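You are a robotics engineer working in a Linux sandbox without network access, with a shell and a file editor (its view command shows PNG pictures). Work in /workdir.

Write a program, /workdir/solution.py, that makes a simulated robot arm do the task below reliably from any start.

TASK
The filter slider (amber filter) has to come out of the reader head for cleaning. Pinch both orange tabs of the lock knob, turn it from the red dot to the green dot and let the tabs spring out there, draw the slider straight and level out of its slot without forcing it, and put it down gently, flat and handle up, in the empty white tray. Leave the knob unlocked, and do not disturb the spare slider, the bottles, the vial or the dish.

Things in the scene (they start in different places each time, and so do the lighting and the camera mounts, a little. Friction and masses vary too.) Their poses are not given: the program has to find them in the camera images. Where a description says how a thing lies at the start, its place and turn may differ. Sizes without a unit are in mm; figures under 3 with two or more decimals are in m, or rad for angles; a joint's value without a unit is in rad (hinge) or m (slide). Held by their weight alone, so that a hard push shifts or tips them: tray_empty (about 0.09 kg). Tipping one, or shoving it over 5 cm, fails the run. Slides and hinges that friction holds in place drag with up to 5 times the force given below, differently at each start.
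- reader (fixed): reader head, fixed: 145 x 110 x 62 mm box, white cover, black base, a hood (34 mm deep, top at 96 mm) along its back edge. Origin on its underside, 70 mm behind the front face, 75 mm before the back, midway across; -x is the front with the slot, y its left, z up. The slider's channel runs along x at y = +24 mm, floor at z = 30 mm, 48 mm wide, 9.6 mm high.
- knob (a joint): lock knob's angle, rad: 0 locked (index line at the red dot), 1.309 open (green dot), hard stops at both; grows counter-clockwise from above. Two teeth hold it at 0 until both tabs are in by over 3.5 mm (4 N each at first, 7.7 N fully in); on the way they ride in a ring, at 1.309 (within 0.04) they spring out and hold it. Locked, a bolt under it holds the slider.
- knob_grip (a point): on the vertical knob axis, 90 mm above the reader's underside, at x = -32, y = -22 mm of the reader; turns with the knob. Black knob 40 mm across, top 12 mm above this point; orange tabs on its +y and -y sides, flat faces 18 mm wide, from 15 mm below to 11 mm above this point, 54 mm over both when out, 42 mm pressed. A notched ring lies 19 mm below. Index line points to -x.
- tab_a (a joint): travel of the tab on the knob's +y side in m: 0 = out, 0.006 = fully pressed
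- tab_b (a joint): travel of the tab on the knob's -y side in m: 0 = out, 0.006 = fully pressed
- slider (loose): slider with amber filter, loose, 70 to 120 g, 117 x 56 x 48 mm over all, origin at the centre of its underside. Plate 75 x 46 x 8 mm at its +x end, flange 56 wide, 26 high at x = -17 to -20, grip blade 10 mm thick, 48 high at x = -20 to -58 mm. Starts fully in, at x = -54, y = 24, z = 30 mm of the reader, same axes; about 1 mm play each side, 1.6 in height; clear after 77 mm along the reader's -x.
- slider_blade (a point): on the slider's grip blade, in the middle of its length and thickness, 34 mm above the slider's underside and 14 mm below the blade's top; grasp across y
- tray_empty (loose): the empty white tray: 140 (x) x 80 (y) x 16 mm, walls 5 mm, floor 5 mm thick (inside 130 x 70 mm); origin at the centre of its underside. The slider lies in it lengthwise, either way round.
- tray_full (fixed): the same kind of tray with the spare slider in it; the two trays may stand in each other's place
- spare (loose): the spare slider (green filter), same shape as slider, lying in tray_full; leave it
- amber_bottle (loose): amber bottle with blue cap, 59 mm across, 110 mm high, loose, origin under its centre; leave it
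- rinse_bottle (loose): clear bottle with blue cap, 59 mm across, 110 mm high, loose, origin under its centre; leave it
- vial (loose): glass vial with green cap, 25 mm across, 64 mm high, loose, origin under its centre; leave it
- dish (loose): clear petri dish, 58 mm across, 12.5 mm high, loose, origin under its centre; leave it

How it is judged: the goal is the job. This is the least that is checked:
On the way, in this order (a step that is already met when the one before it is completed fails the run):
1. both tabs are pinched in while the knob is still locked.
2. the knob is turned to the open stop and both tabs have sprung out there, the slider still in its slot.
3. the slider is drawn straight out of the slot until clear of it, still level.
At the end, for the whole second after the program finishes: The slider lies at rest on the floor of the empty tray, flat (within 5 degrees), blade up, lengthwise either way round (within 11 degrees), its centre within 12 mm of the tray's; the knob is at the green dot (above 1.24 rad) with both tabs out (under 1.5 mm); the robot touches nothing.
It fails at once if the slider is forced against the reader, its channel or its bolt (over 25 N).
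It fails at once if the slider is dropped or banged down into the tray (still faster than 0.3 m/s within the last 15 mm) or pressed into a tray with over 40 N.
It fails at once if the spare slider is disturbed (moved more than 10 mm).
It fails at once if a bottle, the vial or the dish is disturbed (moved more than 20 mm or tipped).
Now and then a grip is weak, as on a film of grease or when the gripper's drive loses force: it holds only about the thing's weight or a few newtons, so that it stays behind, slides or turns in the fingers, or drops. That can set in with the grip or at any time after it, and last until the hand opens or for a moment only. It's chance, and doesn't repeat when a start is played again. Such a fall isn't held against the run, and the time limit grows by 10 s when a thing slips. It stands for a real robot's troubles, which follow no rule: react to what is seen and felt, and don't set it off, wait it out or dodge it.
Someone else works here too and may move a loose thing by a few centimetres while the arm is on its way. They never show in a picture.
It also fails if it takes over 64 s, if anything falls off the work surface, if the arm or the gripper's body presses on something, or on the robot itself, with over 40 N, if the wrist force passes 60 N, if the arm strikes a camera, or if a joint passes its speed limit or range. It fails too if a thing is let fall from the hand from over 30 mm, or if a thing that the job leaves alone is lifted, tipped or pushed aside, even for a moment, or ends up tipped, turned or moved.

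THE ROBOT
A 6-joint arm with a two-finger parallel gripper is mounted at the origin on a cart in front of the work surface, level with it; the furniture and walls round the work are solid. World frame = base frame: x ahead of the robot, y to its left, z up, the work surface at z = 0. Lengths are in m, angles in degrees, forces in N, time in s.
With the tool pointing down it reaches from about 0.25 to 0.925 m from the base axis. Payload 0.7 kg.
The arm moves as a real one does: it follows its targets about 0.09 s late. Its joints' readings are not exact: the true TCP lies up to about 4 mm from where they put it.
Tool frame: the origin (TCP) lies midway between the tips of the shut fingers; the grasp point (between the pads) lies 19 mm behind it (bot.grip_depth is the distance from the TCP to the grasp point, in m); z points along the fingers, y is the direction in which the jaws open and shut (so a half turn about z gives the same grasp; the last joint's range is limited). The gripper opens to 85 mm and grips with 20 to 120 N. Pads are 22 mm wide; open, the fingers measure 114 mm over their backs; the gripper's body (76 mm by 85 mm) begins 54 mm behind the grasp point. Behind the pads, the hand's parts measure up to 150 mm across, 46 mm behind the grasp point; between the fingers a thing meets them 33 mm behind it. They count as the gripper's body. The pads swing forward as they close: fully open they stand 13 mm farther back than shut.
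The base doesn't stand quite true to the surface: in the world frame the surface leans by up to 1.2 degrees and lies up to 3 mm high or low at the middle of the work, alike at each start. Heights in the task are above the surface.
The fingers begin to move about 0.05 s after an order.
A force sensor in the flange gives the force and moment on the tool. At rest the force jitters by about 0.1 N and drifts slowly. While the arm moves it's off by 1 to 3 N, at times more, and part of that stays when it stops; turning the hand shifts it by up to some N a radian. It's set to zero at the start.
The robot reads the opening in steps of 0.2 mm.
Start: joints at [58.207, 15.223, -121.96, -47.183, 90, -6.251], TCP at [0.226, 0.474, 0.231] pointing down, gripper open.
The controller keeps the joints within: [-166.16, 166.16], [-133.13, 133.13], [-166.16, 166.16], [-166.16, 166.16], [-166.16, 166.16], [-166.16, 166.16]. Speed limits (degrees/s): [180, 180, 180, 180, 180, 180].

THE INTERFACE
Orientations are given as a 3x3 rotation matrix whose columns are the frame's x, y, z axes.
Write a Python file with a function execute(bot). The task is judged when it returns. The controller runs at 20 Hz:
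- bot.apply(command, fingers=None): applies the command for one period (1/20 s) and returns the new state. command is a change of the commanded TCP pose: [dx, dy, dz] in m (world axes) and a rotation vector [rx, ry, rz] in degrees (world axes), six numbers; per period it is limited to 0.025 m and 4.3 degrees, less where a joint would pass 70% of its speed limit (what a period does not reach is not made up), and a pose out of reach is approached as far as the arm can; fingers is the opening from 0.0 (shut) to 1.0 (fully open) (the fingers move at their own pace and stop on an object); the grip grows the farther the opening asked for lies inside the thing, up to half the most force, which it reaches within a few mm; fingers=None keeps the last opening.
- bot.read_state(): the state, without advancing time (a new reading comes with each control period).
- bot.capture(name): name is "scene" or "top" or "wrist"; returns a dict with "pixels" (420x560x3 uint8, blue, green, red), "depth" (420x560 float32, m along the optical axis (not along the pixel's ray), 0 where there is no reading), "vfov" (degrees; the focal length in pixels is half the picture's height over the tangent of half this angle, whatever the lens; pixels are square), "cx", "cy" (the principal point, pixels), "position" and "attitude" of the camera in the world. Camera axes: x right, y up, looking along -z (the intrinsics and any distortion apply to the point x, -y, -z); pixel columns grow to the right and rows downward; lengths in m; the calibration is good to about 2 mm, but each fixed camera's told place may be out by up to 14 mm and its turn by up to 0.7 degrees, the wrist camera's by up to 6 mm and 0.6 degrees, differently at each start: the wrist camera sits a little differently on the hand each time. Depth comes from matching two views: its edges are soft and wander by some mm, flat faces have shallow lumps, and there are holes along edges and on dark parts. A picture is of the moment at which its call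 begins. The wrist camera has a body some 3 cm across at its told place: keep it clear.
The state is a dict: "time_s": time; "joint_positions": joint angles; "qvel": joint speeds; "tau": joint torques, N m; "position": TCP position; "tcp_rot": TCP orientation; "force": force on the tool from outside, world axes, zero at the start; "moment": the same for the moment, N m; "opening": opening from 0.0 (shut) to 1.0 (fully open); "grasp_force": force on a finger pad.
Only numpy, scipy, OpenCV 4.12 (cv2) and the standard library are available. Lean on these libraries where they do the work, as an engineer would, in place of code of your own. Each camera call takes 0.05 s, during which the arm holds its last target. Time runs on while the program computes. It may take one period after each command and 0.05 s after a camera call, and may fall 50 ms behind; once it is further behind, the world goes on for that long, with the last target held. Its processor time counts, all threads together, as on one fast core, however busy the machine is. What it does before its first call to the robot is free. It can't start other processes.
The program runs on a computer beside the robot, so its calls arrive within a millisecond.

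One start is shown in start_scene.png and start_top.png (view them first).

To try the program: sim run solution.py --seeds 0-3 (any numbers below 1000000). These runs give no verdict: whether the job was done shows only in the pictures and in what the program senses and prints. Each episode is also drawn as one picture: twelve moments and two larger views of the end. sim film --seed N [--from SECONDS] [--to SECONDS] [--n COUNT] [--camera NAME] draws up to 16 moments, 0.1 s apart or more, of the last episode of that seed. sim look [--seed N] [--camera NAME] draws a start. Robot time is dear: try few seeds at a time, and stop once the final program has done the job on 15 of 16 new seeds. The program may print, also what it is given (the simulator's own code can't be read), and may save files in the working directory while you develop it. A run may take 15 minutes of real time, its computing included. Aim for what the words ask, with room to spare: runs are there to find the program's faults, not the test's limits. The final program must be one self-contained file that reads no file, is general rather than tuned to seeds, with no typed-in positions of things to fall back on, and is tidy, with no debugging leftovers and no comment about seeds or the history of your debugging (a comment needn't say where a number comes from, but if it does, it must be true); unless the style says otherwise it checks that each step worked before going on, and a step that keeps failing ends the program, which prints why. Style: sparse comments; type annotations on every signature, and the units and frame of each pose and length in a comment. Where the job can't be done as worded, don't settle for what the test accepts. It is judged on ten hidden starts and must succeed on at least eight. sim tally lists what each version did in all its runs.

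View /workdir/start_scene.png

View /workdir/start_top.png

```bash
cd /workdir; ls -la; sim --help; sim run --help; sim look --help; sim film --help; nproc; python3 -V
```

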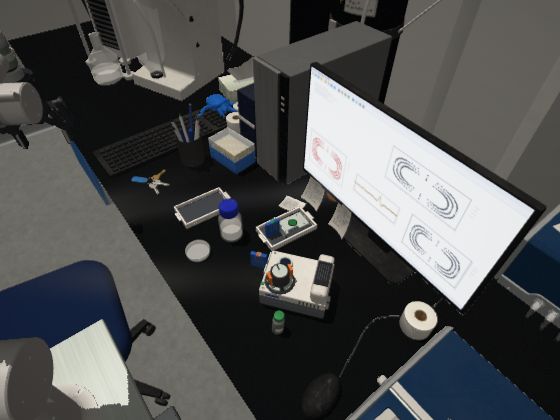

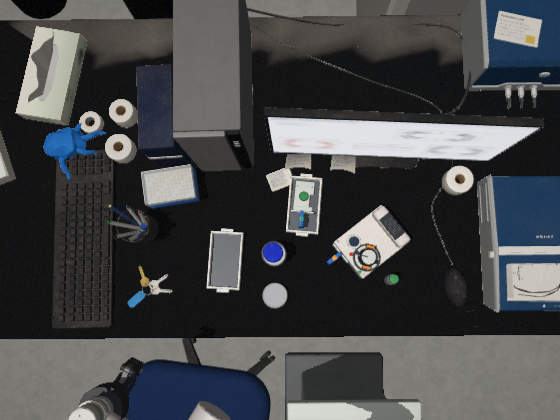

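```text
total 648
drwxr-xr-x  3 agent agent   4096 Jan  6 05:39 .
drwxr-xr-x 23 root  root    4096 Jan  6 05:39 ..
drwxr-xr-x  2 agent agent   4096 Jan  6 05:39 pics
-rw-r--r--  1 agent agent 299451 Jan  1  1970 start_scene.png
-rw-r--r--  1 agent agent 344877 Jan  1  1970 start_top.png
usage: sim [-h] {run,look,film,tally} ...

positional arguments:
  {run,look,film,tally}

options:
  -h, --help            show this help message and exit
usage: sim run [-h] [--seeds SEEDS] [--film] program

positional arguments:
  program

options:
  -h, --help     show this help message and exit
  --seeds SEEDS
  --film
usage: sim look [-h] [--seed SEED] [--camera CAMERA]

options:
  -h, --help       show this help message and exit
  --seed SEED
  --camera CAMERA
usage: sim film [-h] [--seed SEED] [--from START] [--to STOP] [--n N]
                [--camera CAMERA]

options:
  -h, --help       show this help message and exit
  --seed SEED
  --from START
  --to STOP
  --n N
  --camera CAMERA
4
Python 3.13.15
```

```bash
cd /workdir; mkdir -p d; cat > cap.py <<'E'
import numpy as np, pickle, time, os
def execute(bot):
    s=bot.read_state()
    d={n:bot.capture(n) for n in("scene","top","wrist")}
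    d['s']=s
    k=len(os.listdir('/workdir/d'))
    pickle.dump(d,open(f'/workdir/d/start{k}.pkl','wb'))
    print(k,s,bot.grip_depth,[a for a in dir(bot) if a[0]!='_'])
    for n in("scene","top","wrist"):
        print(n,{k:v for k,v in d[n].items() if k not in('pixels','depth')})
E
sim run cap.py --seeds 0-5; ls d pics
```

```text
seed 0: ran (1.45 s)
  peaks (forces smoothed over 0.04 s; joint_speed as a share of its limit): {'wrist_N': 0.02, 'joint_speed': 0.0}
  printed:
    3 {'time_s': 0.0, 'joint_positions': array([  58.20693678,   15.25240225, -121.98650286,  -47.1619665 ,
             90.00034657,   -6.25120957]), 'qvel': array([ 0.08606217, -0.05615119, -0.1683471 , -0.14847685, -0.12842736,
           -0.01549184]), 'tau': array([-1.10039803e-01, -1.65797253e+01,  1.14675733e+01, -2.54375810e+00,
           -9.04826532e-03,  8.47951530e-03]), 'position': array([0.22619851, 0.47341525, 0.23079122]), 'tcp_rot': array([[ 4.31169834e-01,  9.02270506e-01, -7.12615951e-04],
           [ 9.02269801e-01, -4.31170396e-01, -1.13816170e-03],
           [-1.33418864e-03, -1.52230860e-04, -9.99999098e-01]]), 'force': array([0., 0., 0.]), 'moment': array([-4.96448958e-05, -6.98519544e-04,  4.22541737e-04]), 'grasp_force': 0.0, 'opening': 1.0003747072599531} 0.0187 ['PlanningError', 'apply', 'capture', 'grip_depth', 'read_state']
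    scene {'vfov': 57.847902139952346, 'cx': 276.62443563253566, 'cy': 212.68918464333262, 'position': array([ 0.22952115, -0.3903885 ,  0.76825678]), 'attitude': array([[ 0.80114054,  0.46271258, -0.37956674],
           [-0.59752676,  0.58270835, -0.55082915],
           [-0.03369887,  0.66809284,  0.74331443]])}
    top {'vfov': 41.26158342471477, 'cx': 290.567356490134, 'cy': 205.6854758313398, 'position': array([0.47436105, 0.15359306, 1.39396182]), 'attitude': array([[-0.00299788,  0.99473443, -0.10244227],
           [-0.99997794, -0.00237477,  0.00620389],
           [ 0.00592795,  0.10245861,  0.9947196 ]])}
    wrist {'vfov': 66.60230876198649, 'cx': 281.3620595935456, 'cy': 208.0900694049161, 'position': array([0.26853999, 0.53052668, 0.37430288]), 'attitude': array([[ 9.02608832e-01,  4.13807477e-01,  1.18577688e-01],
           [-4.30461283e-01,  8.68081405e-01,  2.47260509e-01],
           [-6.16839074e-04, -2.74222623e-01,  9.61666040e-01]])}
seed 1: ran (1.45 s)
  peaks (forces smoothed over 0.04 s; joint_speed as a share of its limit): {'wrist_N': 0.02, 'joint_speed': 0.0}
  printed:
    2 {'time_s': 0.0, 'joint_positions': array([  58.20703748,   15.25249454, -121.9866433 ,  -47.16206674,
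             90.00037502,   -6.2509432 ]), 'qvel': array([-0.03080431,  0.02623152, -0.14342149, -0.08517474,  0.19677557,
            0.13196682]), 'tau': array([-1.05514055e-01, -1.66070924e+01,  1.14779027e+01, -2.54065873e+00,
            1.40139374e-02,  1.95663593e-02]), 'position': array([0.22619716, 0.47341501, 0.23078969]), 'tcp_rot': array([[ 4.31172442e-01,  9.02269259e-01, -7.14254253e-04],
           [ 9.02268552e-01, -4.31173006e-01, -1.13986682e-03],
           [-1.33643394e-03, -1.52969992e-04, -9.99999095e-01]]), 'force': array([0., 0., 0.]), 'moment': array([0.00809624, 0.00539718, 0.00305075]), 'grasp_force': 0.0, 'opening': 1.0003747072599531} 0.0187 ['PlanningError', 'apply', 'capture', 'grip_depth', 'read_state']
    scene {'vfov': 57.847902139952346, 'cx': 276.62443563253566, 'cy': 212.68918464333262, 'position': array([ 0.24910593, -0.36969092,  0.76298665]), 'attitude': array([[ 0.80448846,  0.44160405, -0.39722058],
           [-0.59391359,  0.58899112, -0.54804754],
           [-0.00806062,  0.67681262,  0.73611121]])}
    top {'vfov': 41.26158342471477, 'cx': 290.567356490134, 'cy': 205.6854758313398, 'position': array([0.46414389, 0.14587188, 1.38325579]), 'attitude': array([[-0.01893878,  0.9967228 , -0.07864466],
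           [-0.99981056, -0.01852656,  0.00596807],
           [ 0.0044915 ,  0.07874279,  0.99688485]])}
    wrist {'vfov': 66.60230876198649, 'cx': 281.3620595935456, 'cy': 208.0900694049161, 'position': array([0.2685452 , 0.53052341, 0.37430012]), 'attitude': array([[ 9.02608832e-01,  4.13807477e-01,  1.18577688e-01],
           [-4.30461283e-01,  8.68081405e-01,  2.47260509e-01],
           [-6.16839074e-04, -2.74222623e-01,  9.61666040e-01]])}
seed 2: ran (1.45 s)
  peaks (forces smoothed over 0.04 s; joint_speed as a share of its limit): {'wrist_N': 0.02, 'joint_speed': 0.0}
  printed:
    0 {'time_s': 0.0, 'joint_positions': array([  58.20717303,   15.25249799, -121.98657853,  -47.16197589,
             90.00026545,   -6.25086241]), 'qvel': array([-0.05187902, -0.07928265,  0.10836122, -0.01716611,  0.11488802,
           -0.13975732]), 'tau': array([-1.09964829e-01, -1.66254889e+01,  1.14667578e+01, -2.54417415e+00,
           -7.15454909e-03, -1.49019335e-02]), 'position': array([0.22619649, 0.47341549, 0.23078985]), 'tcp_rot': array([[ 4.31171579e-01,  9.02269672e-01, -7.12897737e-04],
           [ 9.02268963e-01, -4.31172142e-01, -1.14131399e-03],
           [-1.33715465e-03, -1.51123345e-04, -9.99999095e-01]]), 'force': array([0., 0., 0.]), 'moment': array([-0.00012429,  0.00117621,  0.00088697]), 'grasp_force': 0.0, 'opening': 1.0003747072599531} 0.0187 ['PlanningError', 'apply', 'capture', 'grip_depth', 'read_state']
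    scene {'vfov': 57.847902139952346, 'cx': 276.62443563253566, 'cy': 212.68918464333262, 'position': array([ 0.22229888, -0.38423945,  0.76895493]), 'attitude': array([[ 0.80997782,  0.43940692, -0.38840377],
           [-0.5864319 ,  0.60030681, -0.54381003],
           [-0.00579246,  0.66824643,  0.74391744]])}
    top {'vfov': 41.26158342471477, 'cx': 290.567356490134, 'cy': 205.6854758313398, 'position': array([0.4577776 , 0.13469886, 1.42117575]), 'attitude': array([[-3.05992597e-02,  9.94205078e-01, -1.03053128e-01],
           [-9.99526372e-01, -3.07737138e-02, -1.03010406e-04],
           [-3.27374094e-03,  1.03001167e-01,  9.94675848e-01]])}
    wrist {'vfov': 66.60230876198649, 'cx': 281.3620595935456, 'cy': 208.0900694049161, 'position': array([0.26855252, 0.53052691, 0.37429582]), 'attitude': array([[ 9.02608832e-01,  4.13807477e-01,  1.18577688e-01],
           [-4.30461283e-01,  8.68081405e-01,  2.47260509e-01],
           [-6.16839074e-04, -2.74222623e-01,  9.61666040e-01]])}
seed 3: ran (1.45 s)
  peaks (forces smoothed over 0.04 s; joint_speed as a share of its limit): {'wrist_N': 0.02, 'joint_speed': 0.0}
  printed:
    1 {'time_s': 0.0, 'joint_positions': array([  58.20707536,   15.25247987, -121.98667912,  -47.16198734,
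             90.00051055,   -6.25099626]), 'qvel': array([-0.07971051,  0.08087902,  0.01938718,  0.01647479, -0.02089905,
           -0.10007053]), 'tau': array([-1.27432373e-01, -1.66563969e+01,  1.14620560e+01, -2.52076000e+00,
            2.69380779e-03, -2.86140905e-03]), 'position': array([0.2261961 , 0.47341493, 0.23078934]), 'tcp_rot': array([[ 4.31171008e-01,  9.02269941e-01, -7.17188673e-04],
           [ 9.02269234e-01, -4.31171577e-01, -1.14011254e-03],
           [-1.33792064e-03, -1.55513802e-04, -9.99999093e-01]]), 'force': array([0., 0., 0.]), 'moment': array([-0.00637372,  0.0009983 ,  0.00485885]), 'grasp_force': 0.0, 'opening': 1.0003747072599531} 0.0187 ['PlanningError', 'apply', 'capture', 'grip_depth', 'read_state']
    scene {'vfov': 57.847902139952346, 'cx': 276.62443563253566, 'cy': 212.68918464333262, 'position': array([ 0.23449872, -0.3707343 ,  0.7736227 ]), 'attitude': array([[ 0.83490692,  0.39788337, -0.38028839],
           [-0.55014222,  0.6240688 , -0.55487086],
           [ 0.01655223,  0.67247822,  0.7399318 ]])}
    top {'vfov': 41.26158342471477, 'cx': 290.567356490134, 'cy': 205.6854758313398, 'position': array([0.47203408, 0.13473874, 1.41427315]), 'attitude': array([[-0.0121261 ,  0.99622469, -0.08596123],
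           [-0.99991152, -0.01161091,  0.00649078],
           [ 0.00546819,  0.08603234,  0.99627734]])}
    wrist {'vfov': 66.60230876198649, 'cx': 281.3620595935456, 'cy': 208.0900694049161, 'position': array([0.26854293, 0.53052568, 0.37430129]), 'attitude': array([[ 9.02608832e-01,  4.13807477e-01,  1.18577688e-01],
           [-4.30461283e-01,  8.68081405e-01,  2.47260509e-01],
           [-6.16839074e-04, -2.74222623e-01,  9.61666040e-01]])}
seed 4: ran (1.45 s)
  peaks (forces smoothed over 0.04 s; joint_speed as a share of its limit): {'wrist_N': 0.02, 'joint_speed': 0.0}
  printed:
    5 {'time_s': 0.0, 'joint_positions': array([  58.20706122,   15.25249878, -121.98660697,  -47.16190659,
             90.00039602,   -6.25100313]), 'qvel': array([-0.0169173 ,  0.0364592 , -0.04717691, -0.15357676, -0.06551454,
            0.02470827]), 'tau': array([-1.13604491e-01, -1.66416819e+01,  1.14619625e+01, -2.53589787e+00,
           -2.58189043e-02, -1.12890881e-02]), 'position': array([0.22619673, 0.47341489, 0.23078944]), 'tcp_rot': array([[ 4.31171123e-01,  9.02269888e-01, -7.15742963e-04],
           [ 9.02269179e-01, -4.31171689e-01, -1.14157367e-03],
           [-1.33861565e-03, -1.53579212e-04, -9.99999092e-01]]), 'force': array([0., 0., 0.]), 'moment': array([ 0.00113065, -0.00211469,  0.0098957 ]), 'grasp_force': 0.0, 'opening': 1.0003747072599531} 0.0187 ['PlanningError', 'apply', 'capture', 'grip_depth', 'read_state']
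    scene {'vfov': 57.847902139952346, 'cx': 276.62443563253566, 'cy': 212.68918464333262, 'position': array([ 0.24030028, -0.36226387,  0.7918473 ]), 'attitude': array([[ 0.80544049,  0.45544079, -0.37926152],
           [-0.59265565,  0.61352998, -0.52186228],
           [-0.00498905,  0.64510049,  0.76408145]])}
    top {'vfov': 41.26158342471477, 'cx': 290.567356490134, 'cy': 205.6854758313398, 'position': array([0.46791091, 0.14288474, 1.37633594]), 'attitude': array([[-0.03798447,  0.99379624, -0.10452853],
           [-0.99923869, -0.0368429 ,  0.01283111],
           [ 0.00890037,  0.10493633,  0.99443911]])}
    wrist {'vfov': 66.60230876198649, 'cx': 281.3620595935456, 'cy': 208.0900694049161, 'position': array([0.26854536, 0.53052141, 0.37430011]), 'attitude': array([[ 9.02608832e-01,  4.13807477e-01,  1.18577688e-01],
           [-4.30461283e-01,  8.68081405e-01,  2.47260509e-01],
           [-6.16839074e-04, -2.74222623e-01,  9.61666040e-01]])}
seed 5: ran (1.45 s)
  peaks (forces smoothed over 0.04 s; joint_speed as a share of its limit): {'wrist_N': 0.02, 'joint_speed': 0.0}
  printed:
    4 {'time_s': 0.0, 'joint_positions': array([  58.20708295,   15.252392  , -121.98663316,  -47.16214091,
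             90.00041515,   -6.25112966]), 'qvel': array([ 0.04747491,  0.17479771, -0.08149893, -0.2289782 ,  0.06457206,
           -0.018149  ]), 'tau': array([-1.11540141e-01, -1.66799323e+01,  1.14410588e+01, -2.52627868e+00,
           -3.14203209e-02,  9.84779042e-03]), 'position': array([0.22619687, 0.47341562, 0.23079091]), 'tcp_rot': array([[ 4.31168792e-01,  9.02271004e-01, -7.13130585e-04],
           [ 9.02270301e-01, -4.31169354e-01, -1.13672641e-03],
           [-1.33311533e-03, -1.53315597e-04, -9.99999100e-01]]), 'force': array([0., 0., 0.]), 'moment': array([-0.00952353, -0.00334953, -0.00081249]), 'grasp_force': 0.0, 'opening': 1.0003747072599531} 0.0187 ['PlanningError', 'apply', 'capture', 'grip_depth', 'read_state']
    scene {'vfov': 57.847902139952346, 'cx': 276.62443563253566, 'cy': 212.68918464333262, 'position': array([ 0.24022134, -0.35768192,  0.76594356]), 'attitude': array([[ 0.79004236,  0.45526203, -0.41057224],
           [-0.61288802,  0.57103891, -0.54615276],
           [-0.01418989,  0.68311862,  0.73016957]])}
    top {'vfov': 41.26158342471477, 'cx': 290.567356490134, 'cy': 205.6854758313398, 'position': array([0.4451423 , 0.14177189, 1.40891127]), 'attitude': array([[-0.02513746,  0.99338457, -0.11205001],
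           [-0.99966244, -0.02424229,  0.00934456],
           [ 0.00656639,  0.11224708,  0.99365863]])}
    wrist {'vfov': 66.60230876198649, 'cx': 281.3620595935456, 'cy': 208.0900694049161, 'position': array([0.26854904, 0.53052893, 0.3742977 ]), 'attitude': array([[ 9.02608832e-01,  4.13807477e-01,  1.18577688e-01],
           [-4.30461283e-01,  8.68081405e-01,  2.47260509e-01],
           [-6.16839074e-04, -2.74222623e-01,  9.61666040e-01]])}
6 run
d:
start0.pkl
start1.pkl
start2.pkl
start3.pkl
start4.pkl
start5.pkl

pics:
```

```bash
cd /workdir; cat > v.py <<'E'
import pickle,cv2,numpy as np
D=[pickle.load(open(f'd/start{k}.pkl','rb')) for k in (3,2,0,1,5,4)]
def grid(L,n): return np.vstack([np.hstack(L[i:i+n]) for i in range(0,len(L),n)])
cv2.imwrite('a.png',grid([cv2.resize(d['top']['pixels'][130:350,170:470],None,fx=2.6,fy=2.6,interpolation=cv2.INTER_CUBIC) for d in D],2))
def cloud(c):
    f=210/np.tan(np.radians(c['vfov']/2));v,u=np.mgrid[:420,:560];z=c['depth']
    return np.stack([(u-c['cx'])/f*z,-(v-c['cy'])/f*z,-z],-1)@c['attitude'].T+c['position']
L=[]
for d in D:
    P=cloud(d['top']);im=cv2.applyColorMap(np.clip((P[...,2]+.02)/.15*255,0,255).astype('u1'),cv2.COLORMAP_TURBO);im[d['top']['depth']==0]=0
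    L.append(cv2.resize(im[130:350,170:470],None,fx=2.6,fy=2.6,interpolation=0))
cv2.imwrite('b.png',grid(L,2))
cv2.imwrite('c.png',grid([D[0]['wrist']['pixels']]+[d['scene']['pixels'] for d in D[1:]],3))
E
python3 v.py; ls pics . 
```

View /workdir/a.png

View /workdir/b.png

View /workdir/c.png

```text
.:
a.png
b.png
c.png
cap.py
d
pics
start_scene.png
start_top.png
v.py

pics:
```

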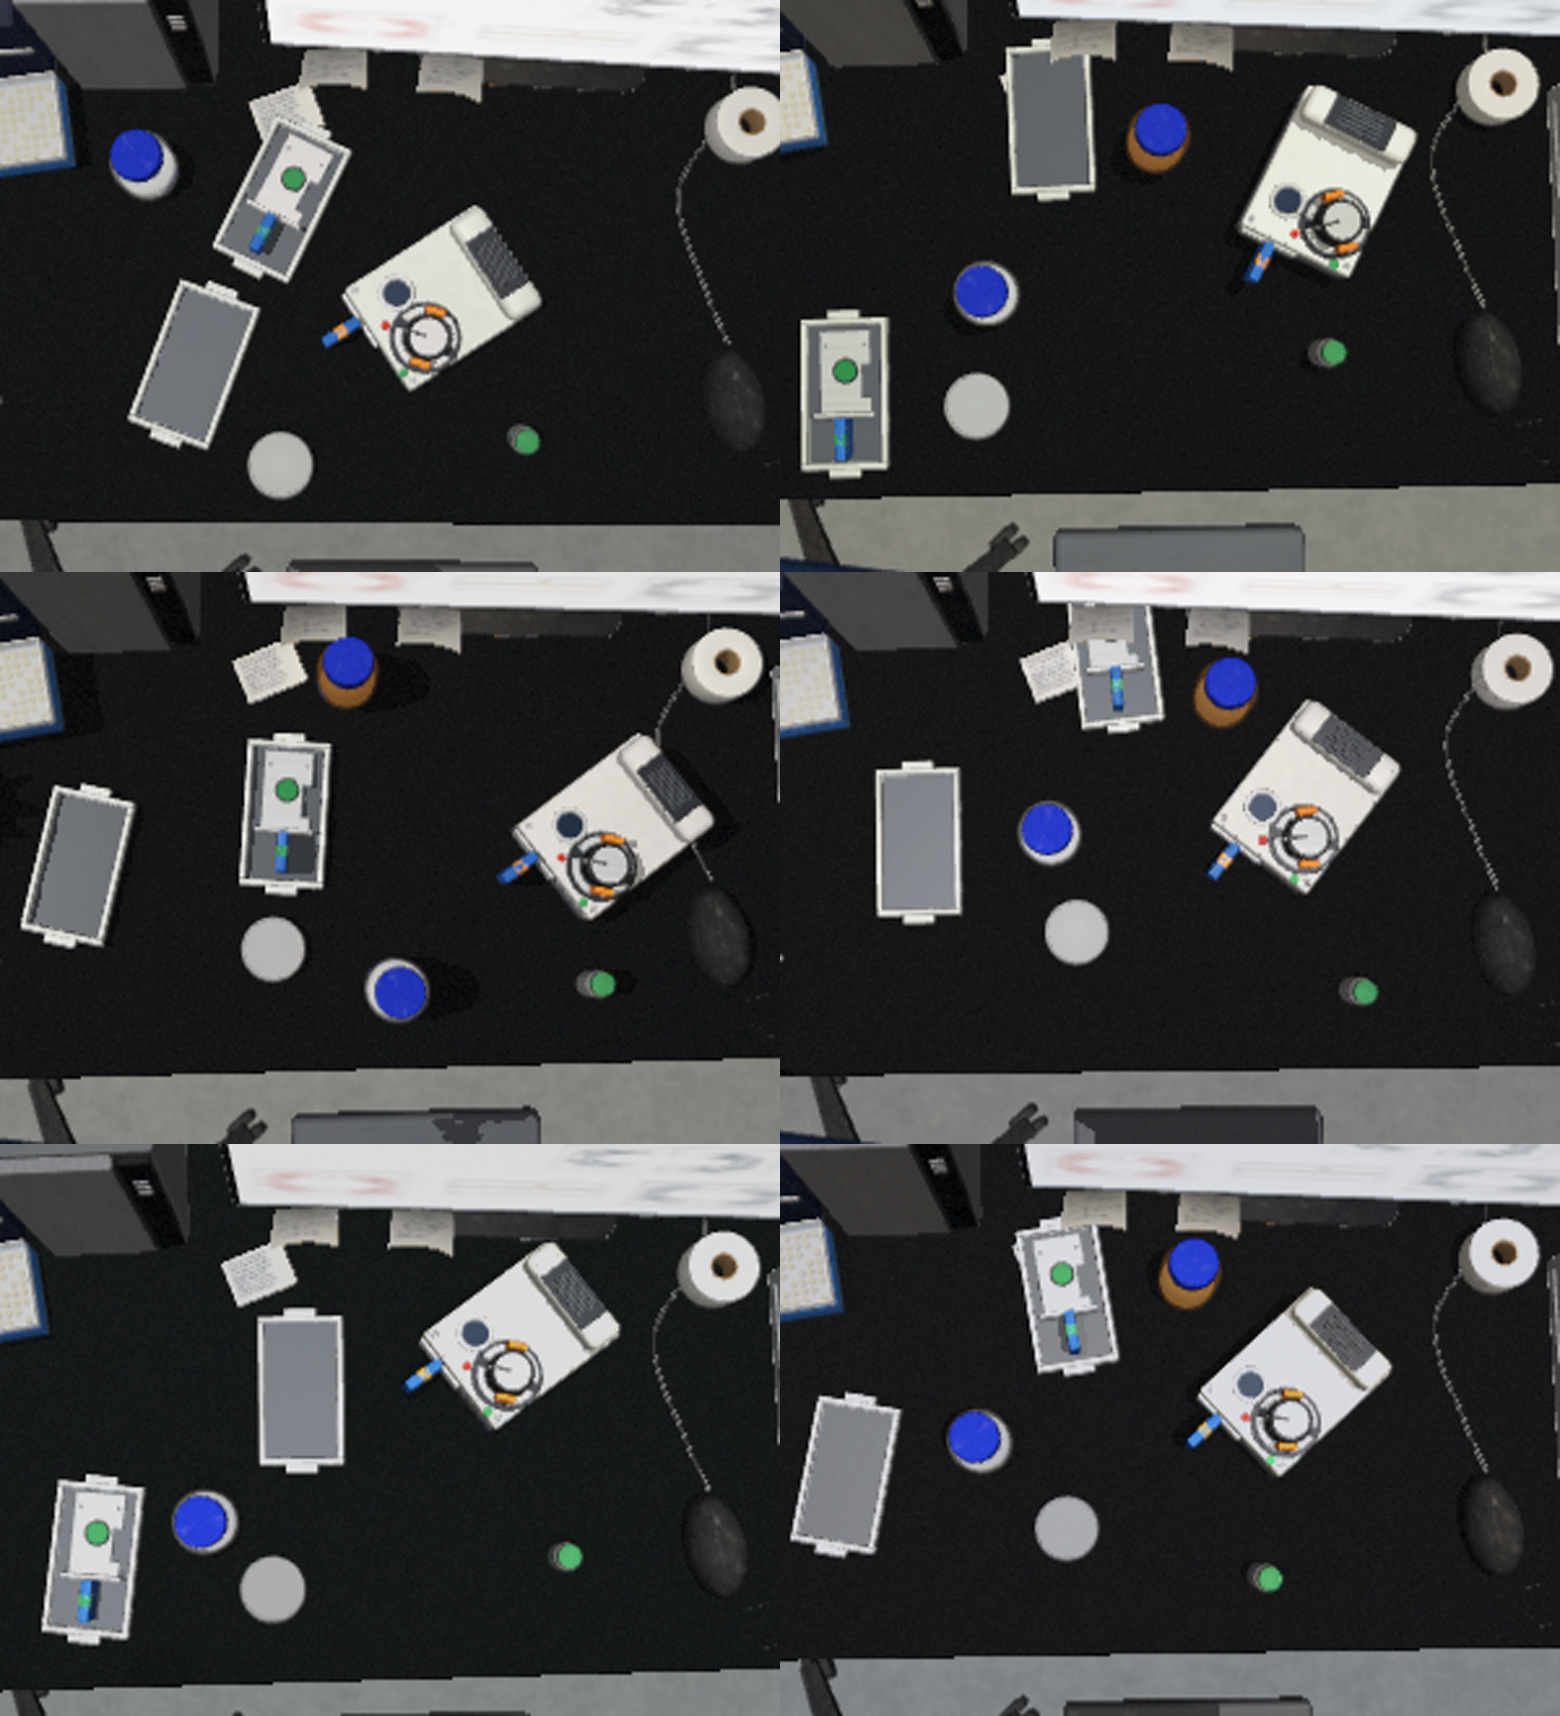

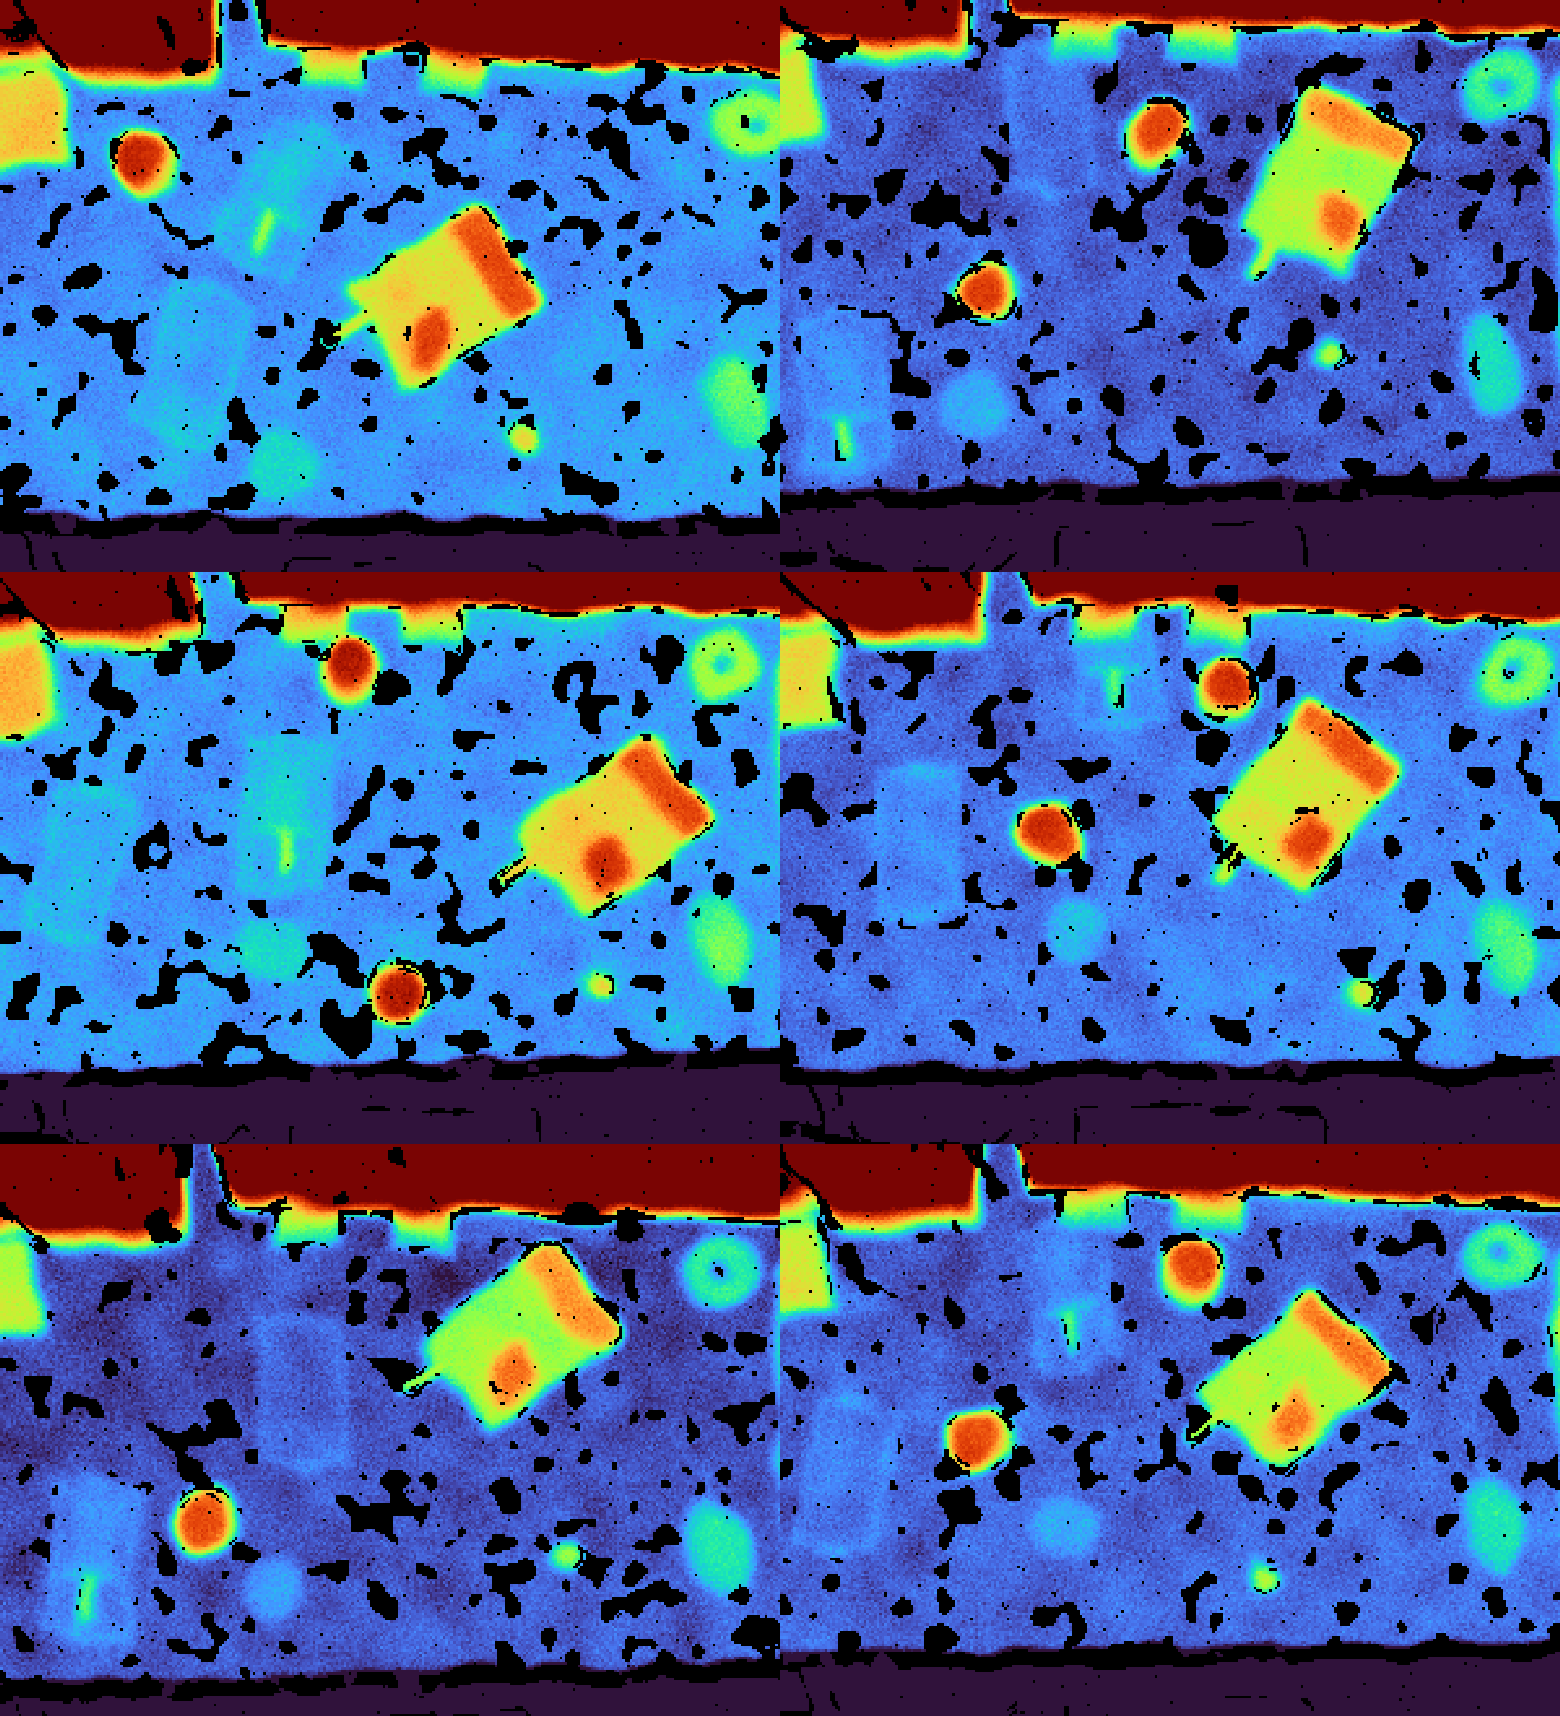

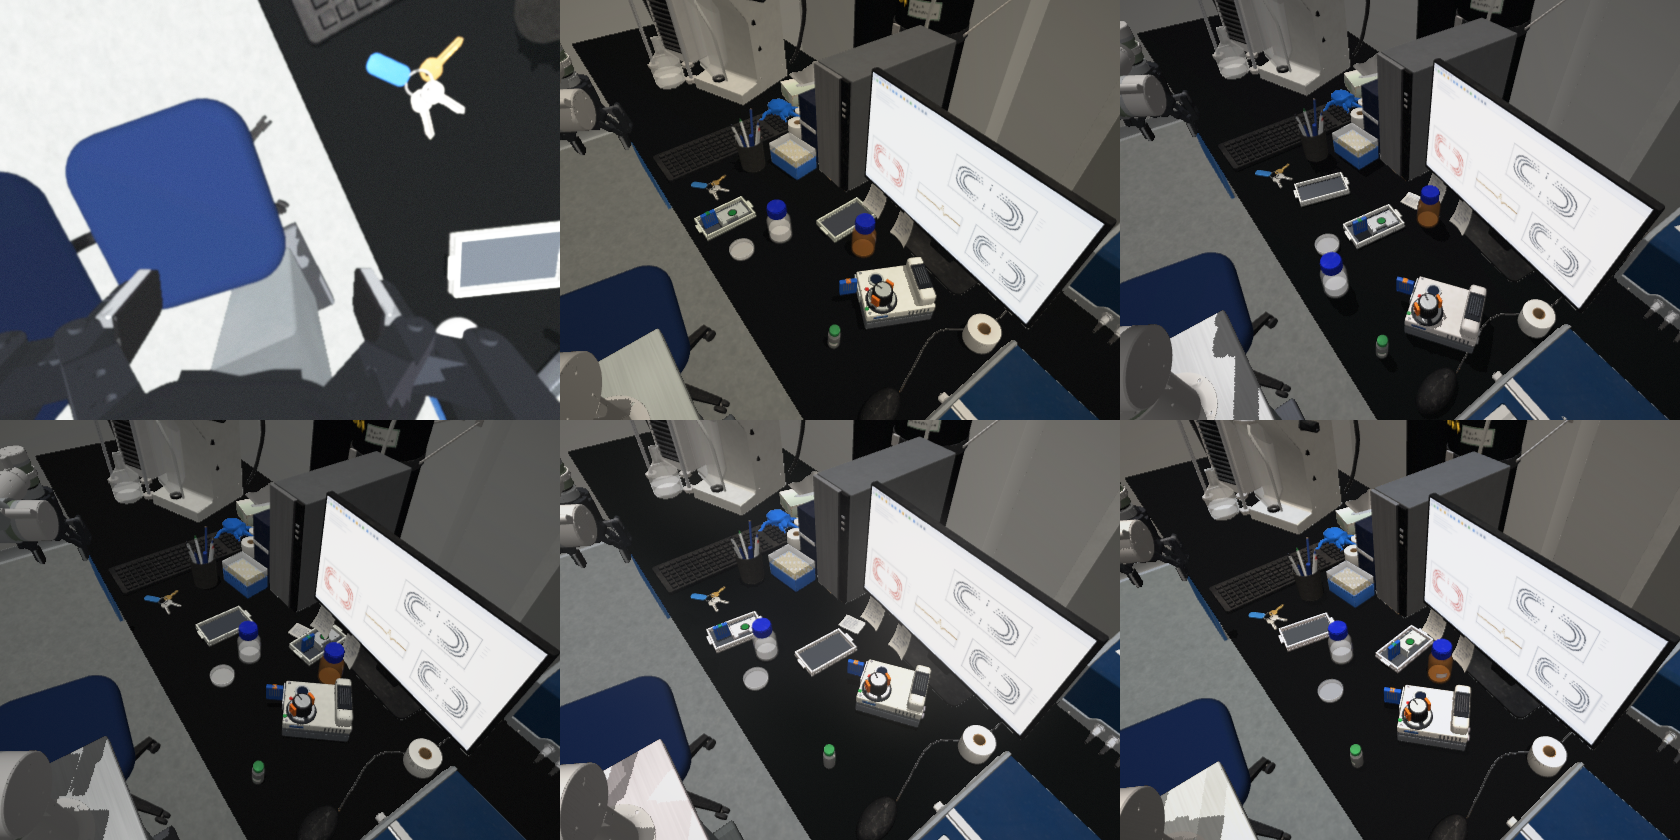

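```bash
cd /workdir; cat > g.py <<'E'
from v import *
for d in D:
    P=cloud(d['top']);ok=d['top']['depth']>0
    m=ok&(abs(P[...,2])<.03)&(P[...,0]>.35)&(P[...,0]<.72)&(abs(P[...,1]-.1)<.35)&(d['top']['pixels'].max(2)<45)
    Q=P[m]
    for i in range(4):
        A=np.c_[Q[:,0]-.5,Q[:,1]-.1,np.ones(len(Q))];c=np.linalg.lstsq(A,Q[:,2],rcond=None)[0];r=Q[:,2]-A@c;Q=Q[abs(r)<2.5*r.std()]
    print(np.degrees(c[:2]).round(2),c[2].round(4),r.std())
    h=cv2.cvtColor(d['top']['pixels'],cv2.COLOR_BGR2HSV)
    n,l,s,ce=cv2.connectedComponentsWithStats(cv2.inRange(h,(5,110,110),(25,255,255)))
    for i in range(1,n):
        if s[i,4]>4: print('   ',s[i,4],np.median(P[(l==i)&ok],0).round(3),np.median(h[l==i],0))
d=D[1]
for n in('top','scene'):
  P=cloud(d[n])[d[n]['depth']>0]
  for y in(-.1,0,.1,.2,.3):
    print(n,y,[ (z,round(float(np.percentile(q[:,0],10)),3)) for z in(.08,.12,.16,.2,.25,.3,.35,.4,.45) for q in [P[(abs(P[:,1]-y)<.02)&(abs(P[:,2]-z)<.015)&(P[:,0]>.66)&(P[:,0]<.9)]] if len(q)>3])
E
python3 g.py; sim look --seed 1 --camera x; sim film --seed 1 --n 2; ls pics
```

```text
[-0.78 -0.2 ] 0.0088 0.003569692537516601
    55 [ 0.984 -0.409  0.167] [ 24. 150. 180.]
    15 [ 0.687 -0.278  0.037] [ 16. 114. 115.]
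    27 [0.507 0.037 0.094] [ 15. 192. 201.]
    15 [0.488 0.12  0.052] [ 15. 162. 206.]
    87 [0.456 0.514 0.008] [ 20. 133. 162.]
    27 [0.461 0.053 0.096] [ 14. 192. 203.]
[-0.65  0.25] -0.0039 0.0036321539966237323
    55 [ 0.972 -0.388  0.156] [ 24. 153. 193.]
    5 [0.847 0.576 0.04 ] [ 17. 120. 140.]
    110 [0.606 0.092 0.059] [ 15. 170. 134.]
    27 [ 0.564 -0.075  0.084] [ 14. 195. 207.]
    27 [ 0.518 -0.09   0.07 ] [ 14. 196. 210.]
    6 [ 0.51  -0.011  0.049] [ 15.5 148.5 207. ]
    92 [ 0.434  0.53  -0.002] [ 20.  139.  164.5]
[-0.25  0.04] 0.0097 0.003597508415281002
    54 [ 0.991 -0.403  0.173] [ 24. 151. 189.]
    21 [ 0.69  -0.27   0.047] [ 16. 118. 121.]
    127 [0.67  0.105 0.063] [ 15. 174. 128.]
    28 [ 0.524 -0.135  0.097] [ 14.  201.5 198. ]
    28 [ 0.477 -0.122  0.092] [ 15. 202. 210.]
    87 [0.458 0.516 0.014] [ 20. 134. 170.]
    5 [0.443 0.51  0.014] [ 20. 124. 131.]
[-0.76 -0.76] 0.0025 0.003613043782783078
    52 [ 0.985 -0.417  0.168] [ 24.  147.5 183. ]
    128 [0.644 0.014 0.054] [ 15. 160. 136.]
    30 [ 0.543 -0.069  0.09 ] [ 14.  184.5 195.5]
    5 [0.499 0.005 0.059] [ 16. 133. 181.]
    24 [ 0.498 -0.067  0.093] [ 14. 176. 218.]
    18 [ 0.469  0.509 -0.002] [ 20.  124.5 143.5]
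    60 [ 0.443  0.5   -0.003] [ 20.  132.  167.5]
[-0.74 -0.14] -0.007 0.0036944887749823436
    49 [ 0.965 -0.401  0.157] [ 25. 144. 188.]
    23 [ 0.594 -0.055  0.081] [ 18. 180. 213.]
    25 [ 0.547 -0.042  0.087] [ 18. 189. 206.]
    92 [ 0.439  0.516 -0.004] [ 21. 131. 185.]
[-0.5 -0.2] -0.0026 0.0036900695016228984
    47 [ 0.975 -0.408  0.158] [ 25. 142. 185.]
    136 [0.641 0.046 0.056] [ 17. 162. 137.]
    22 [ 0.541 -0.051  0.081] [ 18.  172.5 206. ]
    21 [ 0.495 -0.044  0.076] [ 19. 175. 204.]
    93 [ 0.448  0.511 -0.002] [ 20. 134. 184.]
top -0.1 [(0.08, 0.719), (0.12, 0.715), (0.16, 0.714), (0.2, 0.715), (0.25, 0.715), (0.3, 0.715), (0.35, 0.719)]
top 0 [(0.08, 0.716), (0.12, 0.718), (0.16, 0.718), (0.2, 0.719), (0.25, 0.719), (0.3, 0.721), (0.35, 0.724)]
top 0.1 [(0.08, 0.726), (0.12, 0.723), (0.16, 0.725), (0.2, 0.726), (0.25, 0.727), (0.3, 0.726), (0.35, 0.727)]
top 0.2 [(0.08, 0.733), (0.12, 0.729), (0.16, 0.73), (0.2, 0.73), (0.25, 0.73), (0.3, 0.73), (0.35, 0.731)]
top 0.3 [(0.08, 0.706), (0.12, 0.708), (0.16, 0.709), (0.2, 0.709), (0.25, 0.71), (0.3, 0.71), (0.35, 0.735)]
scene -0.1 [(0.08, 0.662), (0.12, 0.728), (0.16, 0.726), (0.2, 0.729), (0.25, 0.732), (0.3, 0.73), (0.35, 0.731), (0.4, 0.734)]
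scene 0 [(0.08, 0.727), (0.12, 0.732), (0.16, 0.734), (0.2, 0.735), (0.25, 0.733), (0.3, 0.735), (0.35, 0.735), (0.4, 0.738)]
scene 0.1 [(0.08, 0.67), (0.12, 0.739), (0.16, 0.741), (0.2, 0.742), (0.25, 0.74), (0.3, 0.739), (0.35, 0.742), (0.4, 0.742)]
scene 0.2 [(0.08, 0.754), (0.12, 0.748), (0.16, 0.748), (0.2, 0.745), (0.25, 0.746), (0.3, 0.746), (0.35, 0.746), (0.4, 0.758)]
scene 0.3 [(0.08, 0.716), (0.12, 0.717), (0.16, 0.718), (0.2, 0.722), (0.25, 0.717), (0.3, 0.722), (0.35, 0.728)]
picture: /workdir/pics/part_0_1.png
part_0_1.png
refused: cameras: scene, top, wrist
```

```bash
cd /workdir; cat > ex.py <<'E'
import numpy as np, cv2, pickle, itertools
from scipy.spatial.transform import Rotation as Rot
def cloud(c):
    f=210/np.tan(np.radians(c['vfov']/2));v,u=np.mgrid[:420,:560];z=c['depth']
    return np.stack([(u-c['cx'])/f*z,-(v-c['cy'])/f*z,-z],-1)@c['attitude'].T+c['position']
def Rz(a): return Rot.from_euler('z',a).as_matrix()
def down(a): return Rz(a)@np.diag([1.,-1,-1])
def execute(bot):
    s=bot.read_state();T=[s['position'].copy(),s['tcp_rot'].copy()]
    top=bot.capture('top');P=cloud(top);h=cv2.cvtColor(top['pixels'],cv2.COLOR_BGR2HSV)
    n,l,st,ce=cv2.connectedComponentsWithStats(cv2.inRange(h,(5,110,160),(25,255,255)))
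    B=[np.median(P[(l==i)&(top['depth']>0)],0) for i in range(1,n) if st[i,4]>16]
    a,b=[(a,b) for a,b in itertools.permutations(B,2) if abs(np.linalg.norm(a-b)-.048)<.008 and a[2]>.06 and a[0]>b[0]][0]
    k=(a+b)/2;yaw=np.arctan2(*(a-b)[1::-1])-np.pi/2;k[2]=0
    print(k,np.degrees(yaw))
    def go(p,R,f=None):
        w=Rot.from_matrix(R@T[1].T).as_rotvec(degrees=True);d=p-T[0]
        n=int(max(np.linalg.norm(d)/.012,np.linalg.norm(w)/2.5,8));u=np.diff((1-np.cos(np.linspace(0,np.pi,n+1)))/2)
        for x in u: bot.apply(np.r_[d*x,w*x],f)
        for i in range(8): s=bot.apply(np.zeros(6))
        T[:]=p,R
        print(s['time_s'],(s['position']-p).round(4),Rot.from_matrix(R@s['tcp_rot'].T).as_rotvec(degrees=True).round(2),s['joint_positions'].round(1),s['force'].round(2),s['moment'].round(3))
    out=[]
    def snap(): out.append({**{n:bot.capture(n) for n in('wrist','top','scene')},'s':bot.read_state()})
    for off,dy,f in(((-.085,.03,.20),0,1),((-.085,.03,.145),0,1),((-.04,0,.145),0,1),((0,0,.145),0,0),((-.03,-.03,.145),1.309,1),((-.03,.07,.145),-1.3,1)):
        go(k+Rz(yaw)@off,down(yaw+dy),f);snap()
    go(np.array([.45,.2,.2]),down(0));snap()
    pickle.dump(out,open('/workdir/d/ex%d.pkl'%(k[0]*1000),'wb'))
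E
sim run ex.py --seeds 0,4; cat > v2.py <<'E'
import pickle,cv2,numpy as np,glob
def grid(L,n): return np.vstack([np.hstack(L[i:i+n]) for i in range(0,len(L),n)])
E=[pickle.load(open(f,'rb')) for f in sorted(glob.glob('d/ex*'))]
cv2.imwrite('a.png',grid([o['wrist']['pixels'] for o in E[0]]+[E[0][-1]['top']['pixels'],E[0][-1]['scene']['pixels']],3))
cv2.imwrite('b.png',np.vstack([cv2.resize(e[1]['wrist']['pixels'][40:340,100:460],None,fx=3,fy=3,interpolation=cv2.INTER_CUBIC) for e in E]))
E
python3 v2.py
```

View /workdir/a.png

View /workdir/b.png

```text
seed 0: ran (17.8 s)
  peaks (forces smoothed over 0.04 s; joint_speed as a share of its limit): {'wrist_N': 1.69, 'joint_speed': 0.42}
  printed:
    [0.48362638 0.04454696 0.        ] -106.96966307648445
    3.85 [0.0001 0.0003 0.0006] [ 0.06 -0.02 -0.  ] [   6.4   21.  -120.3  -51.3   89.9  113.4] [ -2.6  -13.99  -0.39] [-0.484  0.093 -0.124]
    4.8 [ 0.0005  0.0004 -0.0004] [ 0.08 -0.12 -0.  ] [   6.4   27.8 -123.4  -61.1   89.9  113.4] [ -1.93 -14.27  -0.26] [-0.486  0.067 -0.127]
    5.75 [ 0.0002 -0.0002  0.0006] [ 0.08 -0.02  0.07] [   3.    24.3 -131.2  -65.6   89.9  110. ] [ -1.52 -14.52  -0.63] [-0.485  0.06  -0.123]
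    6.7 [ 0.0002 -0.0006  0.0006] [ 0.08 -0.02  0.09] [  -1.5   23.2 -133.9  -67.1   89.9  105.5] [ -1.9  -13.97   0.02] [-0.471  0.076 -0.123]
    8.75 [ 0.0002 -0.      0.0005] [0.06 0.06 0.03] [   3.1   22.3 -136.3  -68.6   89.9   35.1] [ 5.65 -9.38 -0.47] [-0.315 -0.199 -0.114]
    12.25 [-0.0063 -0.0722  0.0006] [-2.29  0.41 -6.7 ] [  -8.8   27.9 -123.   -60.9   92.3  165.9] [-8.19 -8.77 -0.45] [-0.33   0.296 -0.049]
    16.35 [-0.4694 -0.3863  0.0057] [ 23.18   4.74 -48.42] [-144.9  -50.6 -164.9  -23.8  112.9  165.9] [ 1.67 -0.92 -1.35] [ 0.183  0.097 -0.001]
seed 4: stopped at 0.05 s: the program stopped with an error, or used up its computing time (0.05 s)
  peaks (forces smoothed over 0.04 s; joint_speed as a share of its limit): {'wrist_N': 0.01, 'joint_speed': 0.0}
  printed:
    Traceback (most recent call last):
      File "/workdir/ex.py", line 13, in execute
        a,b=[(a,b) for a,b in itertools.permutations(B,2) if abs(np.linalg.norm(a-b)-.048)<.008 and a[2]>.06 and a[0]>b[0]][0]
            ~~~~~~~~~~~~~~~~~~~~~~~~~~~~~~~~~~~~~~~~~~~~~~~~~~~~~~~~~~~~~~~~~~~~~~~~~~~~~~~~~~~~~~~~~~~~~~~~~~~~~~~~~~~~~~~^^^
    IndexError: list index out of range
seed 0 drawn, picture: /workdir/pics/film_8_0.png
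2 run
```

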